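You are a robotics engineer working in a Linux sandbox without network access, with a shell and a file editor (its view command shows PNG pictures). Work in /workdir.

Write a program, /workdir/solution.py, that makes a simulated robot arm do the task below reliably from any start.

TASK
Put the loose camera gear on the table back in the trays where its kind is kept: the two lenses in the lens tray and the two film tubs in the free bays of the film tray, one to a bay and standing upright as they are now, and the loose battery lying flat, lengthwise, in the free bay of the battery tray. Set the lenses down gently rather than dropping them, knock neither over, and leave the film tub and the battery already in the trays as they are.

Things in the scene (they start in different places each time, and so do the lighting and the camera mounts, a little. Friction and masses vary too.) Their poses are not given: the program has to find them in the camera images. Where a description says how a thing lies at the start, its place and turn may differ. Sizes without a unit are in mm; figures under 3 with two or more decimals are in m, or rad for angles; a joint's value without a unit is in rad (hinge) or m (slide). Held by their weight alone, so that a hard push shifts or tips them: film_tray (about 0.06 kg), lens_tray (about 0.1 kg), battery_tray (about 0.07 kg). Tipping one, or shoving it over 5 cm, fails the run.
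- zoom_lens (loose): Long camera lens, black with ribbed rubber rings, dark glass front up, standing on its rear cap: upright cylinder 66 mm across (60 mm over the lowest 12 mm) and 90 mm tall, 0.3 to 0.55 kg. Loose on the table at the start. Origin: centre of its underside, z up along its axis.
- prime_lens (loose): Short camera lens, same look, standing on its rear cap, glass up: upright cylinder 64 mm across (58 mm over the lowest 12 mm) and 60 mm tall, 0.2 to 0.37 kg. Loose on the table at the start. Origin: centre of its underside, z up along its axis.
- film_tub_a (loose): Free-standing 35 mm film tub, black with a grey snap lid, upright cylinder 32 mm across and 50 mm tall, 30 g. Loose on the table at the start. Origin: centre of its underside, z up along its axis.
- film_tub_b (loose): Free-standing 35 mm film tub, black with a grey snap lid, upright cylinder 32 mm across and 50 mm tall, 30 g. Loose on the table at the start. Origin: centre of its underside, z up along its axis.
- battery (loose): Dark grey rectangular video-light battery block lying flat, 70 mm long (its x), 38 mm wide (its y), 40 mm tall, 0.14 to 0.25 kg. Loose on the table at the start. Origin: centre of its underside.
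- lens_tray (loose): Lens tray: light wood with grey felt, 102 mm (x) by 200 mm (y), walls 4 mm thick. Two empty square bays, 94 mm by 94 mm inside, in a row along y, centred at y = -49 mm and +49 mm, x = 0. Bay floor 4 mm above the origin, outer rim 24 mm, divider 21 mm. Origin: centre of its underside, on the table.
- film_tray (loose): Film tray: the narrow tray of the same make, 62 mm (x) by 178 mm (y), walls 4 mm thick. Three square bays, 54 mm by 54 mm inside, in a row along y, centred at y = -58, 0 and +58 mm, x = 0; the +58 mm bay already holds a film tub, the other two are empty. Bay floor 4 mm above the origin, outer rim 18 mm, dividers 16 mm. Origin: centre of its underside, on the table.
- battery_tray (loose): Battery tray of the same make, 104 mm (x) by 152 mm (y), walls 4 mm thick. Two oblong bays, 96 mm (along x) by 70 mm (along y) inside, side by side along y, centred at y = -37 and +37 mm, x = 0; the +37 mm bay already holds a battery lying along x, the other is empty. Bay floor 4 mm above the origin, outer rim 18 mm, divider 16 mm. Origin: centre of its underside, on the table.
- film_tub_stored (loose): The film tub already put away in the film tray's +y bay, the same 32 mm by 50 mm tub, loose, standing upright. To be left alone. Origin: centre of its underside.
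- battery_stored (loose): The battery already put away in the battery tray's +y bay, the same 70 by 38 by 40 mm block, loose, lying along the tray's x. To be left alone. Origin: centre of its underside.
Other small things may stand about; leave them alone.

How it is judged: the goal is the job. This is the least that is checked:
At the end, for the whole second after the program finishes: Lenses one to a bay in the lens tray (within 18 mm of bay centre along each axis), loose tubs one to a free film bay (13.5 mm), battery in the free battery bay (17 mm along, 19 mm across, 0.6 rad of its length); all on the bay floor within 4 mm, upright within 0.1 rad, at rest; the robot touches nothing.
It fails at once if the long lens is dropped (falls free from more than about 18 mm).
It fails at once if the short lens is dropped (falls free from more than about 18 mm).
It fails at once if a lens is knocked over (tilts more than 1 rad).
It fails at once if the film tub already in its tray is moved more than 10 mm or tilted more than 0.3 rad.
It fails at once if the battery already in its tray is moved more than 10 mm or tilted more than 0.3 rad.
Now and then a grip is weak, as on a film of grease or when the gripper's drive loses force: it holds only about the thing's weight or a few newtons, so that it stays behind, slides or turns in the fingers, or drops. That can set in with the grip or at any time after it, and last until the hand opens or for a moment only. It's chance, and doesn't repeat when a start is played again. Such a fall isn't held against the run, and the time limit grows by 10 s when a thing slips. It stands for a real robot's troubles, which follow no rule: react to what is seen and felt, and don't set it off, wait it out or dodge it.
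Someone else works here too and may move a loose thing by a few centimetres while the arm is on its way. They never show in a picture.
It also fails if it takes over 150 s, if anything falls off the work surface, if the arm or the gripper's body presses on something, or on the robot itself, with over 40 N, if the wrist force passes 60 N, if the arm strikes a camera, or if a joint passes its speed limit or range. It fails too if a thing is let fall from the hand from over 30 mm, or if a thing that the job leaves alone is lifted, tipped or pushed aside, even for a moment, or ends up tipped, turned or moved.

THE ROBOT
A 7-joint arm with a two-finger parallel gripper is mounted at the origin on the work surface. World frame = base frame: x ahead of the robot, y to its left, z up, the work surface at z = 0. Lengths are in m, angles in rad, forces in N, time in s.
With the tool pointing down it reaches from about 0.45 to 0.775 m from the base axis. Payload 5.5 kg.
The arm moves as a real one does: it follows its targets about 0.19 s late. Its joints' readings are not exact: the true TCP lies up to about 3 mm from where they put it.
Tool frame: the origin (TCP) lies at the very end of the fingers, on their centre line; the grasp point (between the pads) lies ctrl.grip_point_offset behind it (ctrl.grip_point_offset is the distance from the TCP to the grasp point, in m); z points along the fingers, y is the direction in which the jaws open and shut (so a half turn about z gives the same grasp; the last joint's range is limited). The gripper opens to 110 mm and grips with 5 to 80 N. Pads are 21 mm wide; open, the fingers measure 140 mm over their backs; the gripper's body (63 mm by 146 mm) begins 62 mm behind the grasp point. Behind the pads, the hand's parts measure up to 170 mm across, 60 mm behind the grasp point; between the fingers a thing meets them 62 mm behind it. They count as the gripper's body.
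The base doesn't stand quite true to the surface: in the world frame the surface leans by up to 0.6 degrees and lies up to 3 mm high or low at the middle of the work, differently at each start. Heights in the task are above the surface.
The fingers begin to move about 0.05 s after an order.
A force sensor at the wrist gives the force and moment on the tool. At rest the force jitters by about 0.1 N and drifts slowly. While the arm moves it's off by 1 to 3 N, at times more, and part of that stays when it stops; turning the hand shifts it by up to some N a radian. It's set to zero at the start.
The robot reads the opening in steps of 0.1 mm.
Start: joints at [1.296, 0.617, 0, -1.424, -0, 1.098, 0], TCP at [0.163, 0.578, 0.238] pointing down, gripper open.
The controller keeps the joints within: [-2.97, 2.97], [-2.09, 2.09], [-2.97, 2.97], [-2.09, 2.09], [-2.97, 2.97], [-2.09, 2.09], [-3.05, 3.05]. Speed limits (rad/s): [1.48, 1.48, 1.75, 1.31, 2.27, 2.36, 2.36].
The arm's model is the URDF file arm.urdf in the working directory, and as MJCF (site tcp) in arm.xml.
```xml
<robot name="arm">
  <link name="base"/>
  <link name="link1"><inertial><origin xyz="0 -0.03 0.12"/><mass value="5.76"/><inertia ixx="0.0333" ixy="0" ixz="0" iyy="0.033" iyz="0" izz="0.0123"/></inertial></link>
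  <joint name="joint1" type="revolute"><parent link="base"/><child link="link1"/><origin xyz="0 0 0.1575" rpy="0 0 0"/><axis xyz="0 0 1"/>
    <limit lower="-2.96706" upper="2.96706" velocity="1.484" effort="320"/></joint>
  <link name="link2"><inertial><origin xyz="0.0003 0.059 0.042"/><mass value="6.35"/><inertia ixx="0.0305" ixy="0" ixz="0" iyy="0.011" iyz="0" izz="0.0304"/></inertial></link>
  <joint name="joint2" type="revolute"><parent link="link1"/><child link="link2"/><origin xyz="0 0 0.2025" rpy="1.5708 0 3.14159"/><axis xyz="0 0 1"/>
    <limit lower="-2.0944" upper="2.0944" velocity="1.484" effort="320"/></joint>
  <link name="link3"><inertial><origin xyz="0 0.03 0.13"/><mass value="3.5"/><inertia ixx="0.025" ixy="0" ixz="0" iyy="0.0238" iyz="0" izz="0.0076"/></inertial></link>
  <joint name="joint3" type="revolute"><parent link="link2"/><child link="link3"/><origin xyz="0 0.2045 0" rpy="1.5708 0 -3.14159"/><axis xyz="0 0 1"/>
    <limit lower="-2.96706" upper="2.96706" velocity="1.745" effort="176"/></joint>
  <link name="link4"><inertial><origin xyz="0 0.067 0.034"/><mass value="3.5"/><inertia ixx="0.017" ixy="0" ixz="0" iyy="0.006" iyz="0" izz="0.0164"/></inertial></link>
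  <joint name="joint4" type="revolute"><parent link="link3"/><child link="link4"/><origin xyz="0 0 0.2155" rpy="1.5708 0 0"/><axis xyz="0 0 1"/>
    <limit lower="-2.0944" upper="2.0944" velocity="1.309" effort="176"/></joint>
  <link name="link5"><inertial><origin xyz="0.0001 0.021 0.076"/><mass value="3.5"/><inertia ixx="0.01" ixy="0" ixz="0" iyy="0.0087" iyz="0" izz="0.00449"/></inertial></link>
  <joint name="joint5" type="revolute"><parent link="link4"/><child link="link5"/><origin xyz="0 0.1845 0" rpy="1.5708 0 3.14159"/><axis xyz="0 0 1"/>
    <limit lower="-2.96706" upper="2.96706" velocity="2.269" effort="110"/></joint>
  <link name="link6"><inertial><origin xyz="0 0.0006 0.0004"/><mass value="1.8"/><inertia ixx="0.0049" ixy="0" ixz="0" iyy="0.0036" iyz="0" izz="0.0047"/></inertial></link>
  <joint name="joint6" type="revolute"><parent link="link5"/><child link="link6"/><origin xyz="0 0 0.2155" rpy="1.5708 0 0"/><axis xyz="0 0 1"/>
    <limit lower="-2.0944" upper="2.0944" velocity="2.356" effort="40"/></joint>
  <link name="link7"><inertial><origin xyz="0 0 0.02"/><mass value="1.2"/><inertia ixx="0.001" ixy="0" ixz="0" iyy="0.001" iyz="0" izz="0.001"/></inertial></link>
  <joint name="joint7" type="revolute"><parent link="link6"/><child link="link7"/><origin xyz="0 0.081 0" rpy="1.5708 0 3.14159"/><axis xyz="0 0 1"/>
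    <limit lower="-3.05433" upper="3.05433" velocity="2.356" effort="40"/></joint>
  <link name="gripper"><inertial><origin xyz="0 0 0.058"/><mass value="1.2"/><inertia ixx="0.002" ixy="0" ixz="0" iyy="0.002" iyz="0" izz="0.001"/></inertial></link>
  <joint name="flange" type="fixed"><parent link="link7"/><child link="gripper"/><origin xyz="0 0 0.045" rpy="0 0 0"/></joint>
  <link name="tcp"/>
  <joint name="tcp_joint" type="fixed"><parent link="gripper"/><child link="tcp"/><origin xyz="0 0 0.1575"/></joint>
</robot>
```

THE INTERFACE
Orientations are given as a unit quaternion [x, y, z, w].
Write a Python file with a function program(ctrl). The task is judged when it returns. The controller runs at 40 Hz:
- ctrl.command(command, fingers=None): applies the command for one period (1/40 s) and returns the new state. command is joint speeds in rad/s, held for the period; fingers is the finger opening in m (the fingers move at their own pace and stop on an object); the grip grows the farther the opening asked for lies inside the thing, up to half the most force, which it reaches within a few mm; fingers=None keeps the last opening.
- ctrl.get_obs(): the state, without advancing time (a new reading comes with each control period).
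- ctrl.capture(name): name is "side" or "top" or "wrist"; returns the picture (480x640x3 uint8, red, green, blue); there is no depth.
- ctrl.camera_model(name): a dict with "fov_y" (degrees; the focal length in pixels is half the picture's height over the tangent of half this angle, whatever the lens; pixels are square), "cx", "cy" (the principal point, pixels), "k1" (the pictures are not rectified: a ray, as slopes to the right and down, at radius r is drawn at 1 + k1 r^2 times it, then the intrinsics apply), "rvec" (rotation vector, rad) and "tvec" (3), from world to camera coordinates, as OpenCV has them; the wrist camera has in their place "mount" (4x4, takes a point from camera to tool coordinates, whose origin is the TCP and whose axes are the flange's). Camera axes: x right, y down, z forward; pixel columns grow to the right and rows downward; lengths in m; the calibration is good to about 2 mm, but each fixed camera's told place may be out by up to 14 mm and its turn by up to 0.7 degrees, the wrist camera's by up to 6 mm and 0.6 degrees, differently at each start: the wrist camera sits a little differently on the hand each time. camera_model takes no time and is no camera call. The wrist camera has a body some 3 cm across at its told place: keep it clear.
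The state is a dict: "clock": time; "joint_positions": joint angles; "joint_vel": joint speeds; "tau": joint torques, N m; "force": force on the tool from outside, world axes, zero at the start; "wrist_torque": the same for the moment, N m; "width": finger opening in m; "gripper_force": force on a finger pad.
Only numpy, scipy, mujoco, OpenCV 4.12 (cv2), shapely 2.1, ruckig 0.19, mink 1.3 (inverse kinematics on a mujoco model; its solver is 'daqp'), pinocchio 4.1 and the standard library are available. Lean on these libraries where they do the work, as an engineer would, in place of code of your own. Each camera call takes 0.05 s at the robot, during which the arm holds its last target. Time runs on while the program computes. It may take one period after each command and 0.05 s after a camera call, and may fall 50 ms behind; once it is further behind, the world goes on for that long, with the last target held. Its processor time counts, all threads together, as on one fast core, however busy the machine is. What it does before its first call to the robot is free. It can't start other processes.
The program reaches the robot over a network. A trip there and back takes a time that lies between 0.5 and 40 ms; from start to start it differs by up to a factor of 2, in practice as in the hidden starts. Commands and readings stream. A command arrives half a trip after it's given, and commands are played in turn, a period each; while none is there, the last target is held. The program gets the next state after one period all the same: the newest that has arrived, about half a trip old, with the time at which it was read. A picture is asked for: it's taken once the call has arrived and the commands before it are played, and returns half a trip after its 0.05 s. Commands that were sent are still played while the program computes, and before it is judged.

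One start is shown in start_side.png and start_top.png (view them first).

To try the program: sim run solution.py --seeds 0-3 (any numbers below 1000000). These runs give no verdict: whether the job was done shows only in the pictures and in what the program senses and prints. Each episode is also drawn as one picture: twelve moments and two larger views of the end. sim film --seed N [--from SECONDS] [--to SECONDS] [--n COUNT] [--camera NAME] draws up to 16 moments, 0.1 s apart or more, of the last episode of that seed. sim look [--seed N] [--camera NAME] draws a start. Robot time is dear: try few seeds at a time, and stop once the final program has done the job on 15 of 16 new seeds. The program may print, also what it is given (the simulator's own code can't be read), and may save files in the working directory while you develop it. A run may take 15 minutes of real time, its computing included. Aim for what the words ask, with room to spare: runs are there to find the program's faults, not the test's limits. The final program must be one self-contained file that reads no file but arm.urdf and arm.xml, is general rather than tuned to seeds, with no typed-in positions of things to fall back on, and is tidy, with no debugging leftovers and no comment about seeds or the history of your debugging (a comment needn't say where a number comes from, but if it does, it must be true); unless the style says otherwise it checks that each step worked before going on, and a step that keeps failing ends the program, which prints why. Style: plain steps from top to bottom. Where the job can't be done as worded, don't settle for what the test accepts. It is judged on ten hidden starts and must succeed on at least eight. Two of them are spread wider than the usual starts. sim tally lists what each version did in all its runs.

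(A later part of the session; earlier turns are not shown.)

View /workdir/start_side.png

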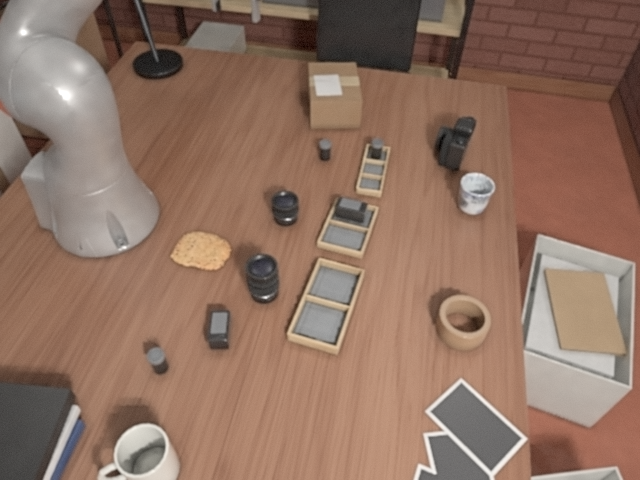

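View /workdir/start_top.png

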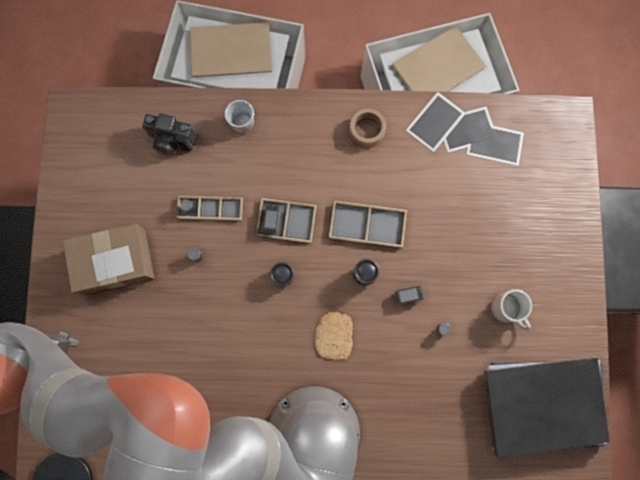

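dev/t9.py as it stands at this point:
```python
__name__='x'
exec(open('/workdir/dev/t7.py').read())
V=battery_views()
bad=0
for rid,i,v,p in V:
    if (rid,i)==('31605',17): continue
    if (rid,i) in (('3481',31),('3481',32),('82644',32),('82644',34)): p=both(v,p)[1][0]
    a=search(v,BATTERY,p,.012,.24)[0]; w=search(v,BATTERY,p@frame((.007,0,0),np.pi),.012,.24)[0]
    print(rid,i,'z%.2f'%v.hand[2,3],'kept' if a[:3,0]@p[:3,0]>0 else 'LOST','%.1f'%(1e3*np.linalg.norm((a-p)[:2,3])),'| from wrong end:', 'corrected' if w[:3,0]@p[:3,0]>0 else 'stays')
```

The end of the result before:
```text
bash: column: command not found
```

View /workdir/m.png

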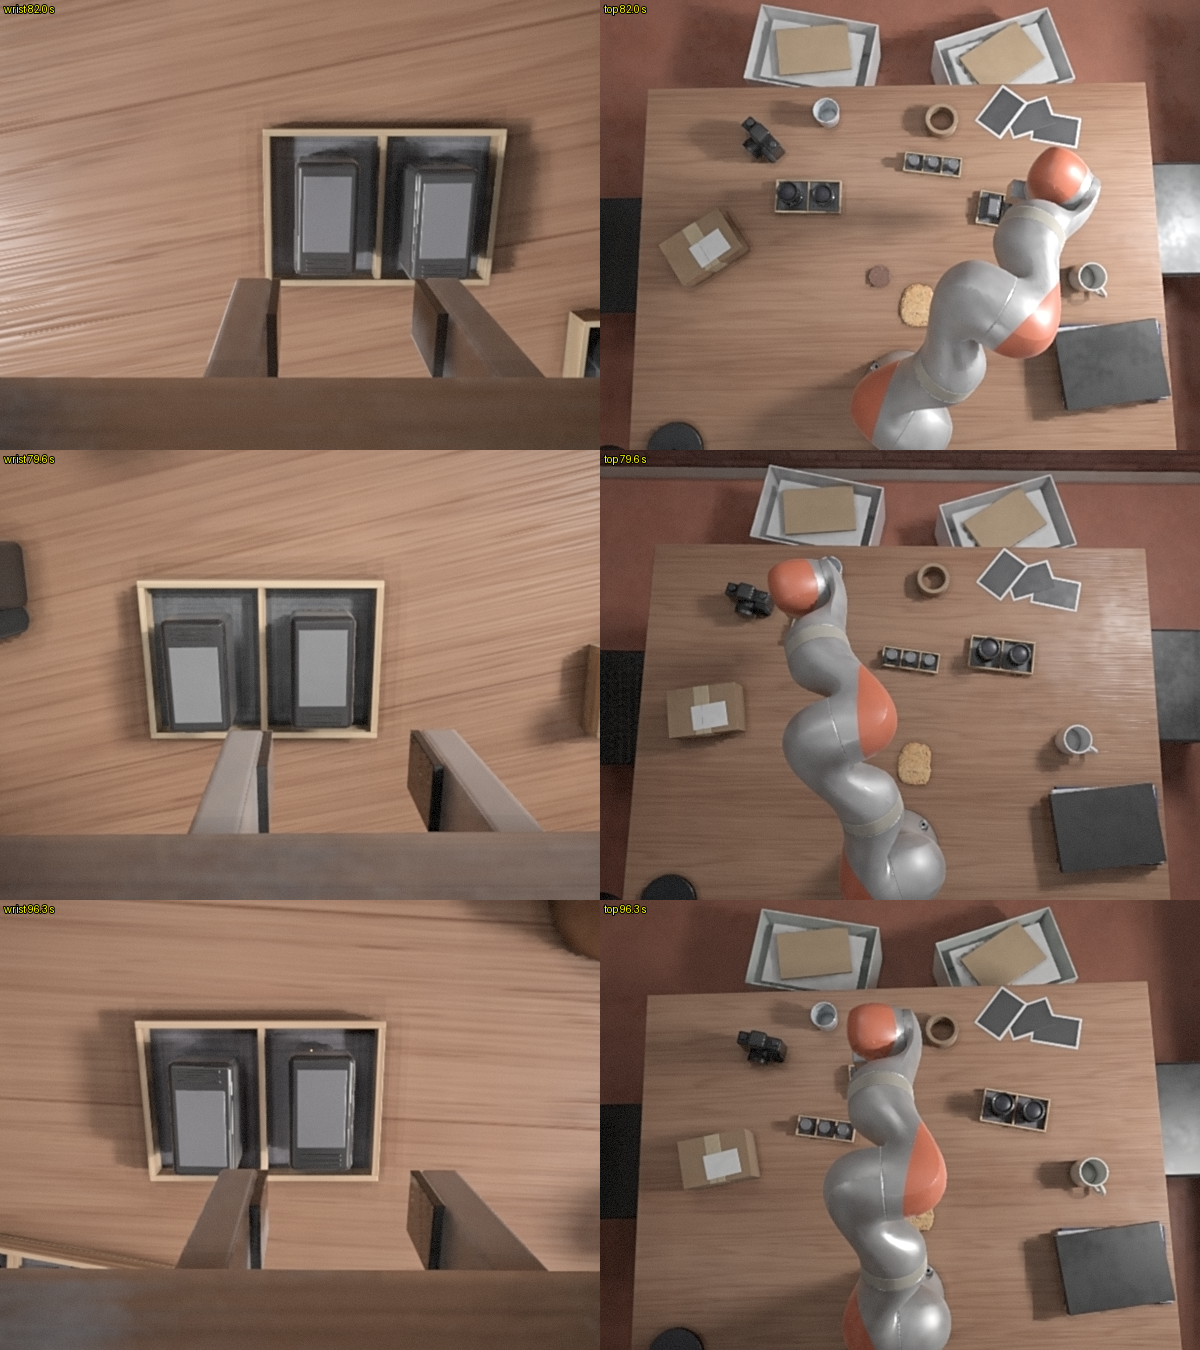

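```bash
cd /workdir && python dev/t9.py > dev/t9.txt; grep -c kept dev/t9.txt; grep -E "LOST|stays" dev/t9.txt; awk '{print $5}' dev/t9.txt | sort -g | tail -2; md5sum solution.py; sim run solution.py --seeds 202,206-208 | grep -v "is put away$"
```

```text
47
3481 36 z0.16 kept 0.0 | from wrong end: stays
64909 26 z0.06 kept 0.4 | from wrong end: stays
27165 25 z0.06 kept 0.4 | from wrong end: stays
59430 32 z0.06 kept 0.4 | from wrong end: stays
81792 36 z0.16 kept 1.0 | from wrong end: stays
82644 32 z0.06 kept 0.0 | from wrong end: stays
82644 34 z0.06 kept 0.0 | from wrong end: stays
0.6
1.0
9ac1b422013c17b3eb64884bb5feccef  solution.py
seed 202: ran (83.05 s, 3.77 s of it while the program computed)
  peaks (forces smoothed over 0.04 s; joint_speed as a share of its limit): {'wrist_N': 11.8, 'joint_speed': 0.7}
  printed:
    Everything is put away.
seed 206: ran (96.46 s, 5.65 s of it while the program computed)
  peaks (forces smoothed over 0.04 s; joint_speed as a share of its limit): {'wrist_N': 18.73, 'joint_speed': 0.71}; upsets: ['zoom_lens was moved 22 mm at 13.8 s']
  printed:
    76 s: the hold on the battery gave way at the lift; trying again
    Everything is put away.
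seed 207: ran (79.97 s, 3.61 s of it while the program computed)
  peaks (forces smoothed over 0.04 s; joint_speed as a share of its limit): {'wrist_N': 21.94, 'joint_speed': 0.71}; upsets: ['zoom_lens was moved 16 mm at 3.4 s']
  printed:
    Everything is put away.
seed 208: ran (78.52 s, 3.59 s of it while the program computed)
  peaks (forces smoothed over 0.04 s; joint_speed as a share of its limit): {'wrist_N': 19.19, 'joint_speed': 0.7}
  printed:
    Everything is put away.
seed 202 drawn, picture: /workdir/pics/film_37_202.png
seed 206 drawn, picture: /workdir/pics/film_37_206.png
seed 207 drawn, picture: /workdir/pics/film_37_207.png
seed 208 drawn, picture: /workdir/pics/film_37_208.png
4 run
```

```bash
cd /workdir && sim run solution.py --seeds 209-213 | grep -v "is put away$"
```

```text
seed 209: ran (81.73 s, 4.12 s of it while the program computed)
  peaks (forces smoothed over 0.04 s; joint_speed as a share of its limit): {'wrist_N': 10.37, 'joint_speed': 0.7}
  printed:
    Everything is put away.
seed 210: ran (91.3 s, 6.03 s of it while the program computed)
  peaks (forces smoothed over 0.04 s; joint_speed as a share of its limit): {'wrist_N': 9.36, 'joint_speed': 0.72}; upsets: ['zoom_lens was moved 23 mm at 14.9 s']
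  printed:
    71 s: the hold on the battery gave way at the lift; trying again
    Everything is put away.
seed 211: ran (79.64 s, 3.51 s of it while the program computed)
  peaks (forces smoothed over 0.04 s; joint_speed as a share of its limit): {'wrist_N': 9.03, 'joint_speed': 0.7}; upsets: ['zoom_lens was moved 22 mm at 14.0 s']
  printed:
    Everything is put away.
seed 212: ran (77.54 s, 3.83 s of it while the program computed)
  peaks (forces smoothed over 0.04 s; joint_speed as a share of its limit): {'wrist_N': 8.89, 'joint_speed': 0.7}
  printed:
    Everything is put away.
seed 213: ran (78.03 s, 3.51 s of it while the program computed)
  peaks (forces smoothed over 0.04 s; joint_speed as a share of its limit): {'wrist_N': 10.05, 'joint_speed': 0.7}
  printed:
    Everything is put away.
seed 209 drawn, picture: /workdir/pics/film_42_209.png
seed 210 drawn, picture: /workdir/pics/film_42_210.png
seed 211 drawn, picture: /workdir/pics/film_42_211.png
seed 212 drawn, picture: /workdir/pics/film_42_212.png
seed 213 drawn, picture: /workdir/pics/film_42_213.png
5 run
```

```bash
cd /workdir && sim film --seed 210 --from 65.5 --to 71 --n 12 --camera wrist; sim film --seed 206 --from 69 --to 76 --n 12 --camera wrist; python - <<'P'
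import cv2,numpy as np,glob,os
f=[max(glob.glob(f'/workdir/pics/part_*_{s}.png'),key=os.path.getmtime) for s in (210,206)]
cv2.imwrite('/workdir/m.png',np.vstack([cv2.imread(x) for x in f]))
P
```

View /workdir/m.png

```text
picture: /workdir/pics/part_1_210.png
picture: /workdir/pics/part_2_206.png
```

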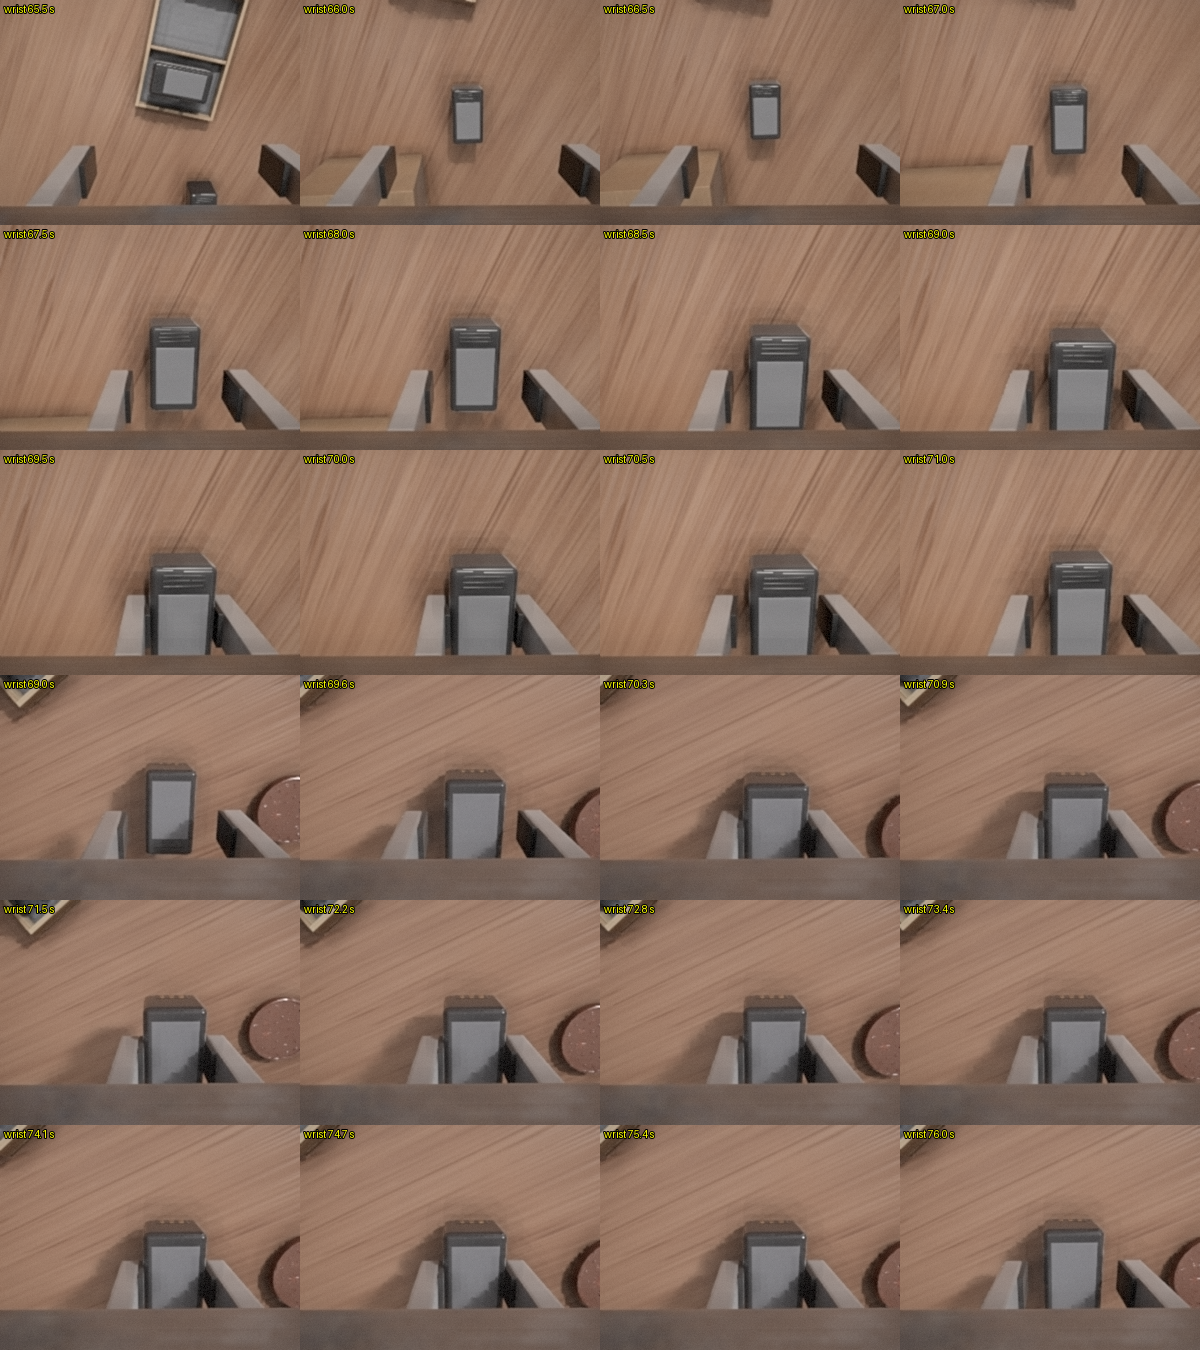

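```bash
cd /workdir && sim run solution.py --seeds 214-217 | grep -v "is put away$"
```

```text
seed 214: ran (78.75 s, 3.75 s of it while the program computed)
  peaks (forces smoothed over 0.04 s; joint_speed as a share of its limit): {'wrist_N': 12.38, 'joint_speed': 0.7}; upsets: ['zoom_lens was moved 24 mm at 14.5 s']
  printed:
    45 s: the grip on the first film tub is weak; gripping again
    Everything is put away.
seed 215: ran (85.65 s, 4.08 s of it while the program computed)
  peaks (forces smoothed over 0.04 s; joint_speed as a share of its limit): {'wrist_N': 9.26, 'joint_speed': 0.7}; upsets: ['zoom_lens was moved 25 mm at 14.2 s']
  printed:
    Everything is put away.
seed 216: ran (76.99 s, 3.42 s of it while the program computed)
  peaks (forces smoothed over 0.04 s; joint_speed as a share of its limit): {'wrist_N': 8.87, 'joint_speed': 0.7}; upsets: ['zoom_lens was moved 17 mm at 5.3 s']
  printed:
    Everything is put away.
seed 217: ran (78.85 s, 3.77 s of it while the program computed)
  peaks (forces smoothed over 0.04 s; joint_speed as a share of its limit): {'wrist_N': 11.54, 'joint_speed': 0.7}
  printed:
    Everything is put away.
seed 214 drawn, picture: /workdir/pics/film_46_214.png
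seed 215 drawn, picture: /workdir/pics/film_46_215.png
seed 216 drawn, picture: /workdir/pics/film_46_216.png
seed 217 drawn, picture: /workdir/pics/film_46_217.png
4 run
```

```bash
cd /workdir && sim run solution.py --seeds 218-221 | grep -v "is put away$"; sim tally | tail -8; md5sum solution.py; python - <<'P'
import cv2,numpy as np,glob,os
for k,ss in enumerate((range(206,214),range(214,222))):
    ims=[]
    for s in ss:
        im=cv2.imread(max(glob.glob(f'/workdir/pics/film_*_{s}.png'),key=os.path.getmtime))
        a=np.hstack([cv2.resize(im[675:,:600],(400,300)),cv2.resize(im[735:975,720:1130],(512,300),interpolation=cv2.INTER_CUBIC)])
        cv2.putText(a,str(s),(330,25),0,.8,(0,255,255),2); ims.append(a)
    cv2.imwrite(f'/workdir/m{k}.png',np.vstack([np.hstack(ims[i:i+2]) for i in range(0,8,2)]))
P
```

View /workdir/m0.png

View /workdir/m1.png

```text
seed 218: ran (86.34 s, 4.69 s of it while the program computed)
  peaks (forces smoothed over 0.04 s; joint_speed as a share of its limit): {'wrist_N': 9.23, 'joint_speed': 0.7}; upsets: ['zoom_lens was moved 30 mm at 1.8 s']
  printed:
    18 s: the grip on the first lens is weak; gripping again
    31 s: the grip on the second lens is weak; gripping again
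    42 s: the second lens is not where it was set down; trying again
    Everything is put away.
seed 219: ran (83.01 s, 3.72 s of it while the program computed)
  peaks (forces smoothed over 0.04 s; joint_speed as a share of its limit): {'wrist_N': 10.5, 'joint_speed': 0.7}; upsets: ['zoom_lens was moved 19 mm at 13.2 s']
  printed:
    44 s: the grip on the second film tub is weak; gripping again
    45 s: the grip on the second film tub is weak; gripping again
    Everything is put away.
seed 220: ran (78.86 s, 3.84 s of it while the program computed)
  peaks (forces smoothed over 0.04 s; joint_speed as a share of its limit): {'wrist_N': 8.01, 'joint_speed': 0.7}
  printed:
    18 s: the grip on the first lens is weak; gripping again
    Everything is put away.
seed 221: ran (80.13 s, 3.57 s of it while the program computed)
  peaks (forces smoothed over 0.04 s; joint_speed as a share of its limit): {'wrist_N': 13.97, 'joint_speed': 0.7}; upsets: ['zoom_lens was moved 17 mm at 13.7 s']
  printed:
    43 s: the grip on the first film tub is weak; gripping again
    Everything is put away.
seed 218 drawn, picture: /workdir/pics/film_50_218.png
seed 219 drawn, picture: /workdir/pics/film_50_219.png
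seed 220 drawn, picture: /workdir/pics/film_50_220.png
seed 221 drawn, picture: /workdir/pics/film_50_221.png
4 run
version 13, dev/run_inj.py: 1 runs, on seeds 8; peak wrist force 13 N, highest fall 10 mm, largest shift of a thing to be left alone 0 mm
version 14, dev/run_inj.py: 1 runs, on seeds 6; peak wrist force 15 N, highest fall 17 mm, largest shift of a thing to be left alone 0 mm
version 15, dev/run.py: 2 runs, on seeds 200-201; peak wrist force 11 N, highest fall 0 mm, largest shift of a thing to be left alone 0 mm
version 16, dev/run_inj.py: 1 runs, on seeds 8; peak wrist force 6 N, highest fall 44 mm, largest shift of a thing to be left alone 1 mm
version 17, dev/run_inj.py: 1 runs, on seeds 8; peak wrist force 13 N, highest fall 43 mm, largest shift of a thing to be left alone 0 mm
version 18, solution.py: 4 runs, on seeds 202-205; peak wrist force 15 N, highest fall 0 mm, largest shift of a thing to be left alone 0 mm
version 19, dev/run_a.py: 1 runs, on seeds 202; peak wrist force 14 N, highest fall 0 mm, largest shift of a thing to be left alone 0 mm
version 20, solution.py as it stands: 17 runs, on seeds 202,206-221; peak wrist force 22 N, highest fall 0 mm, largest shift of a thing to be left alone 0 mm
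9ac1b422013c17b3eb64884bb5feccef  solution.py
```

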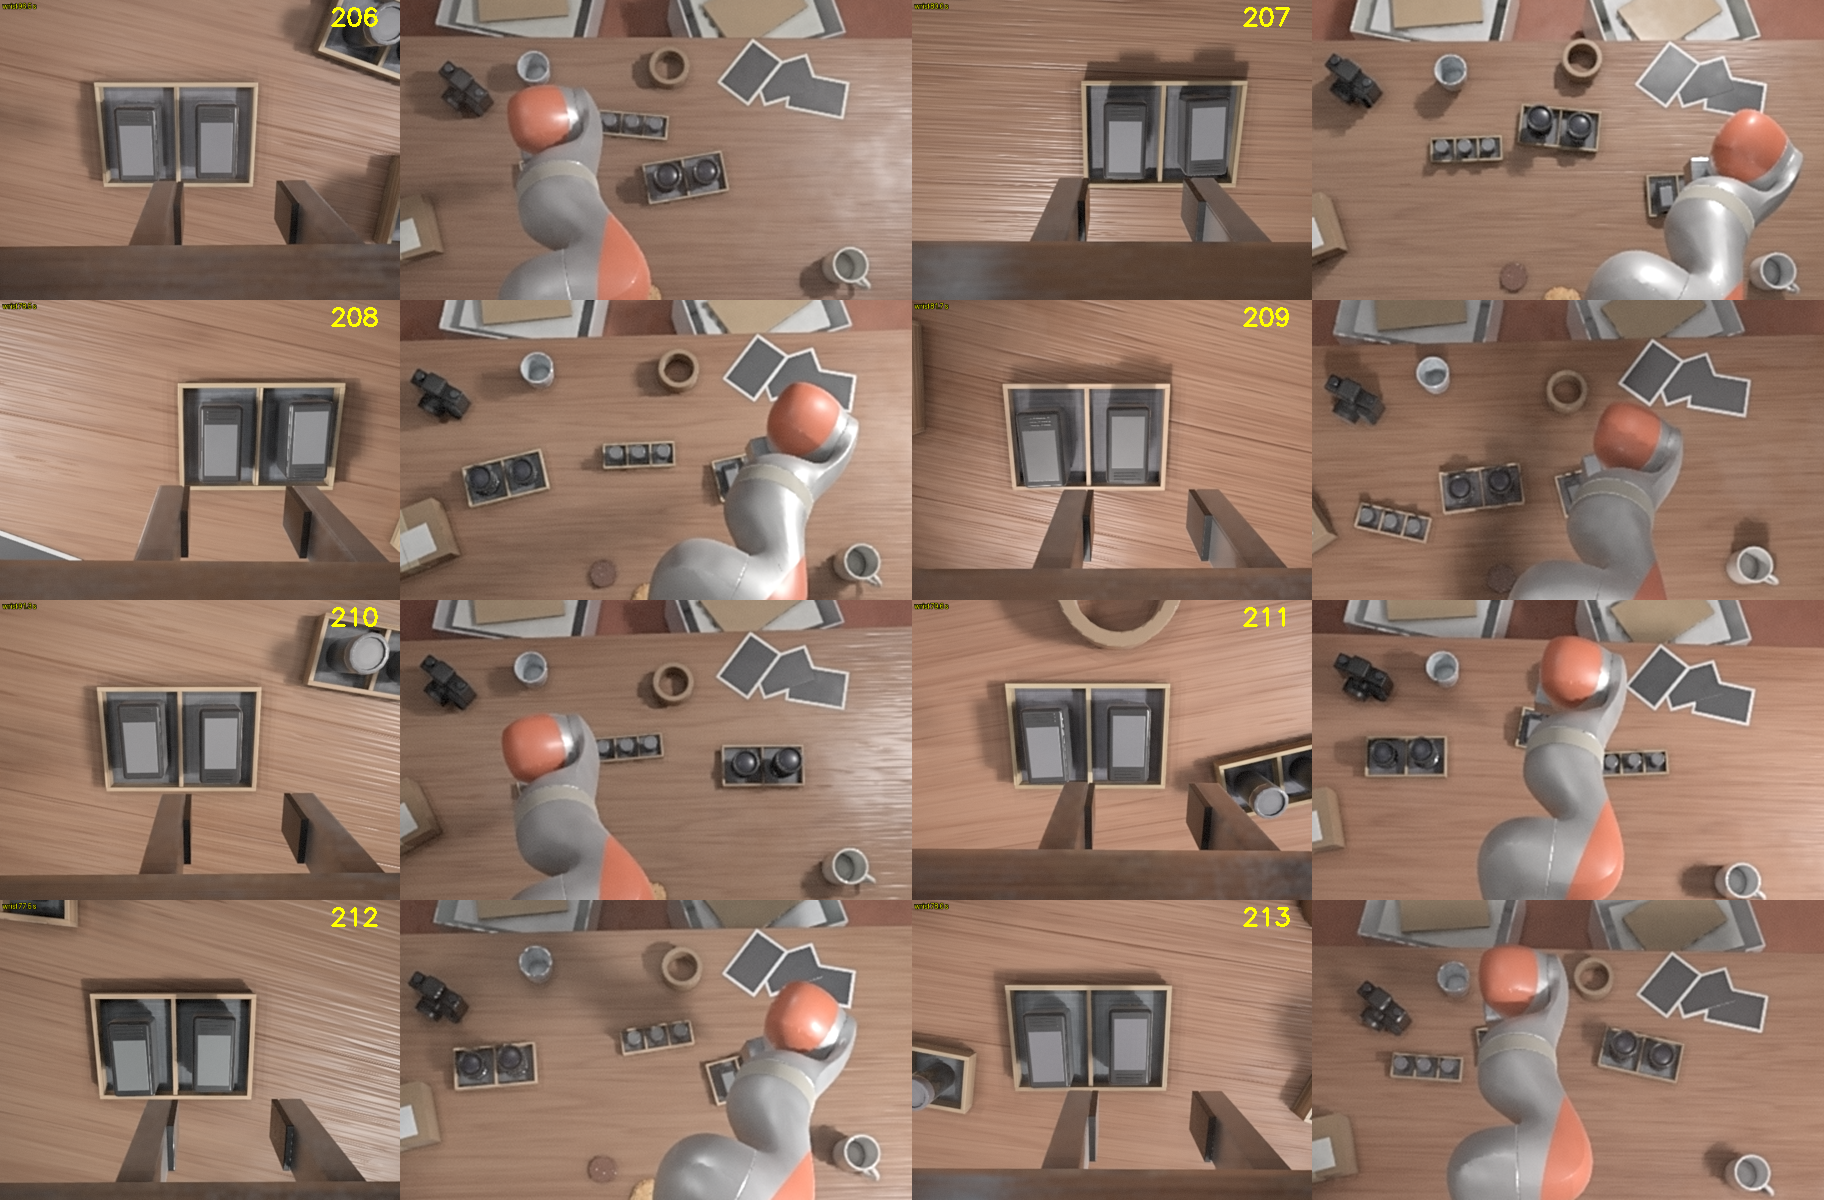

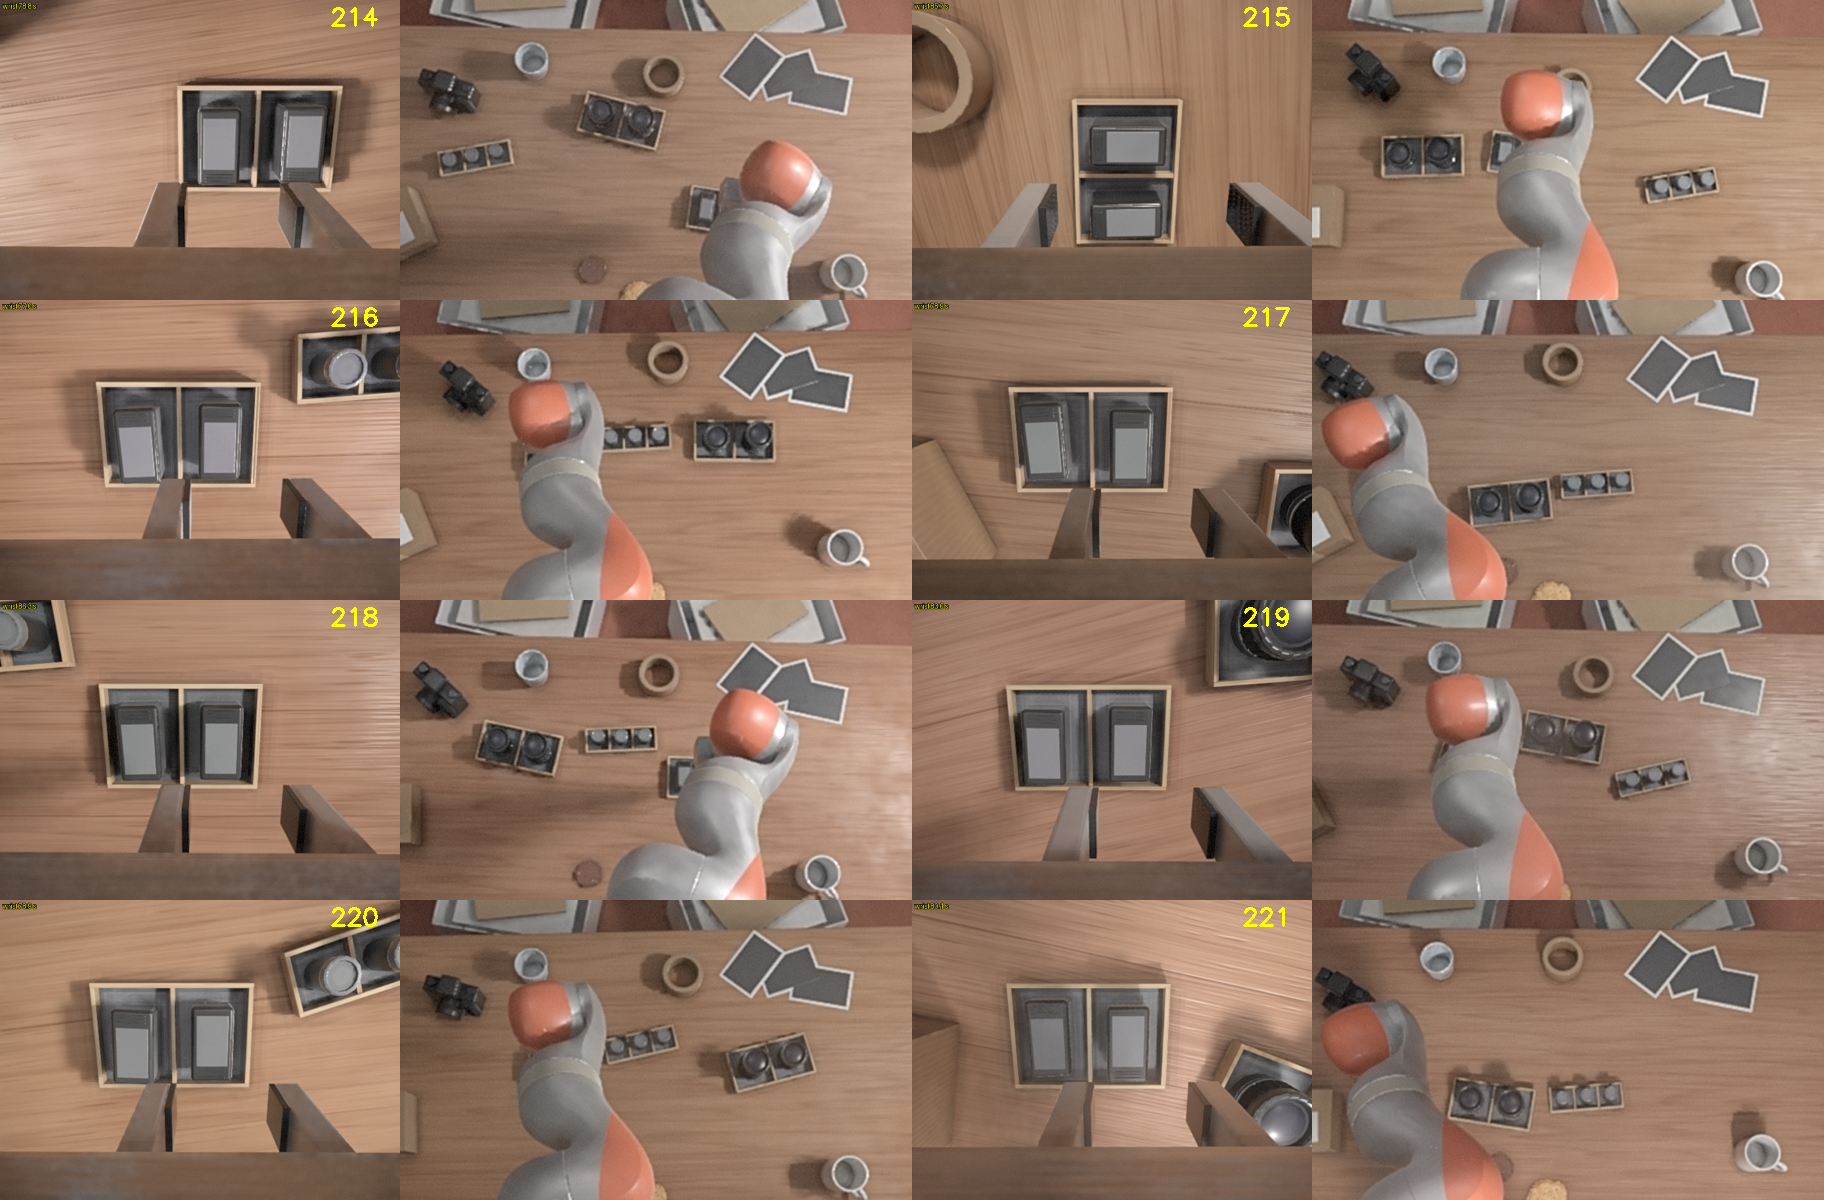

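```bash
cd /workdir && sim film --seed 218 --from 35 --to 46 --n 12 --camera wrist && cp $(ls -t pics/part_*_218.png | head -1) m.png; wc -l solution.py
```

View /workdir/m.png

```text
picture: /workdir/pics/part_3_218.png
1467 solution.py
```

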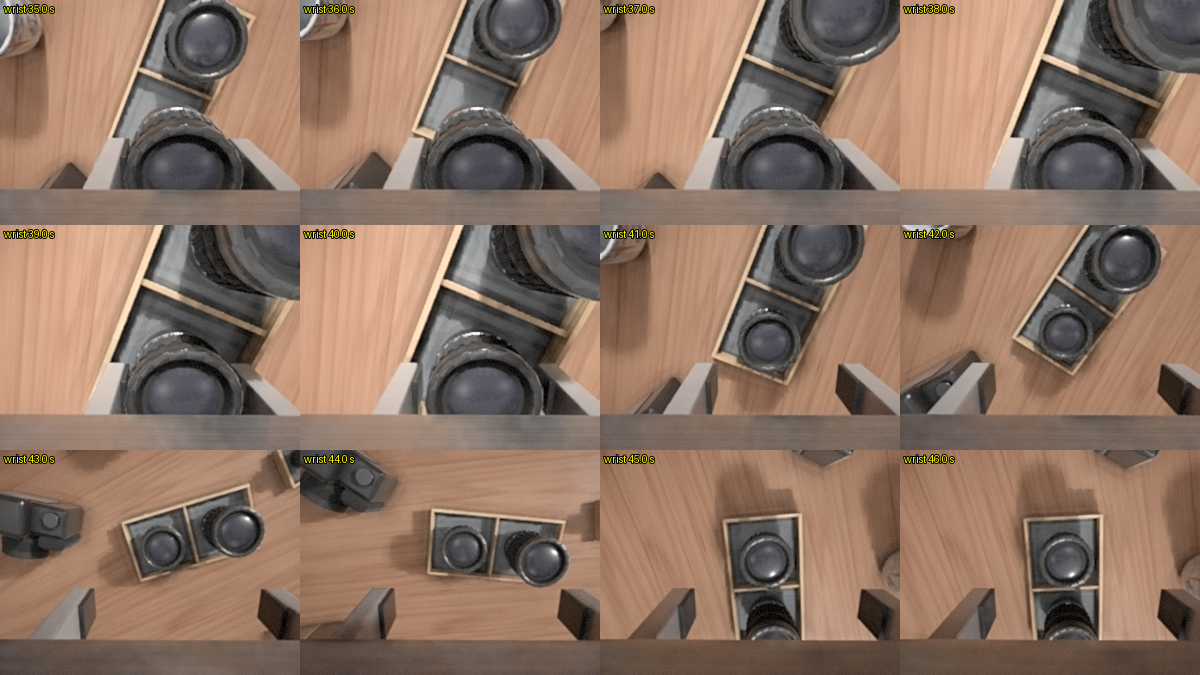

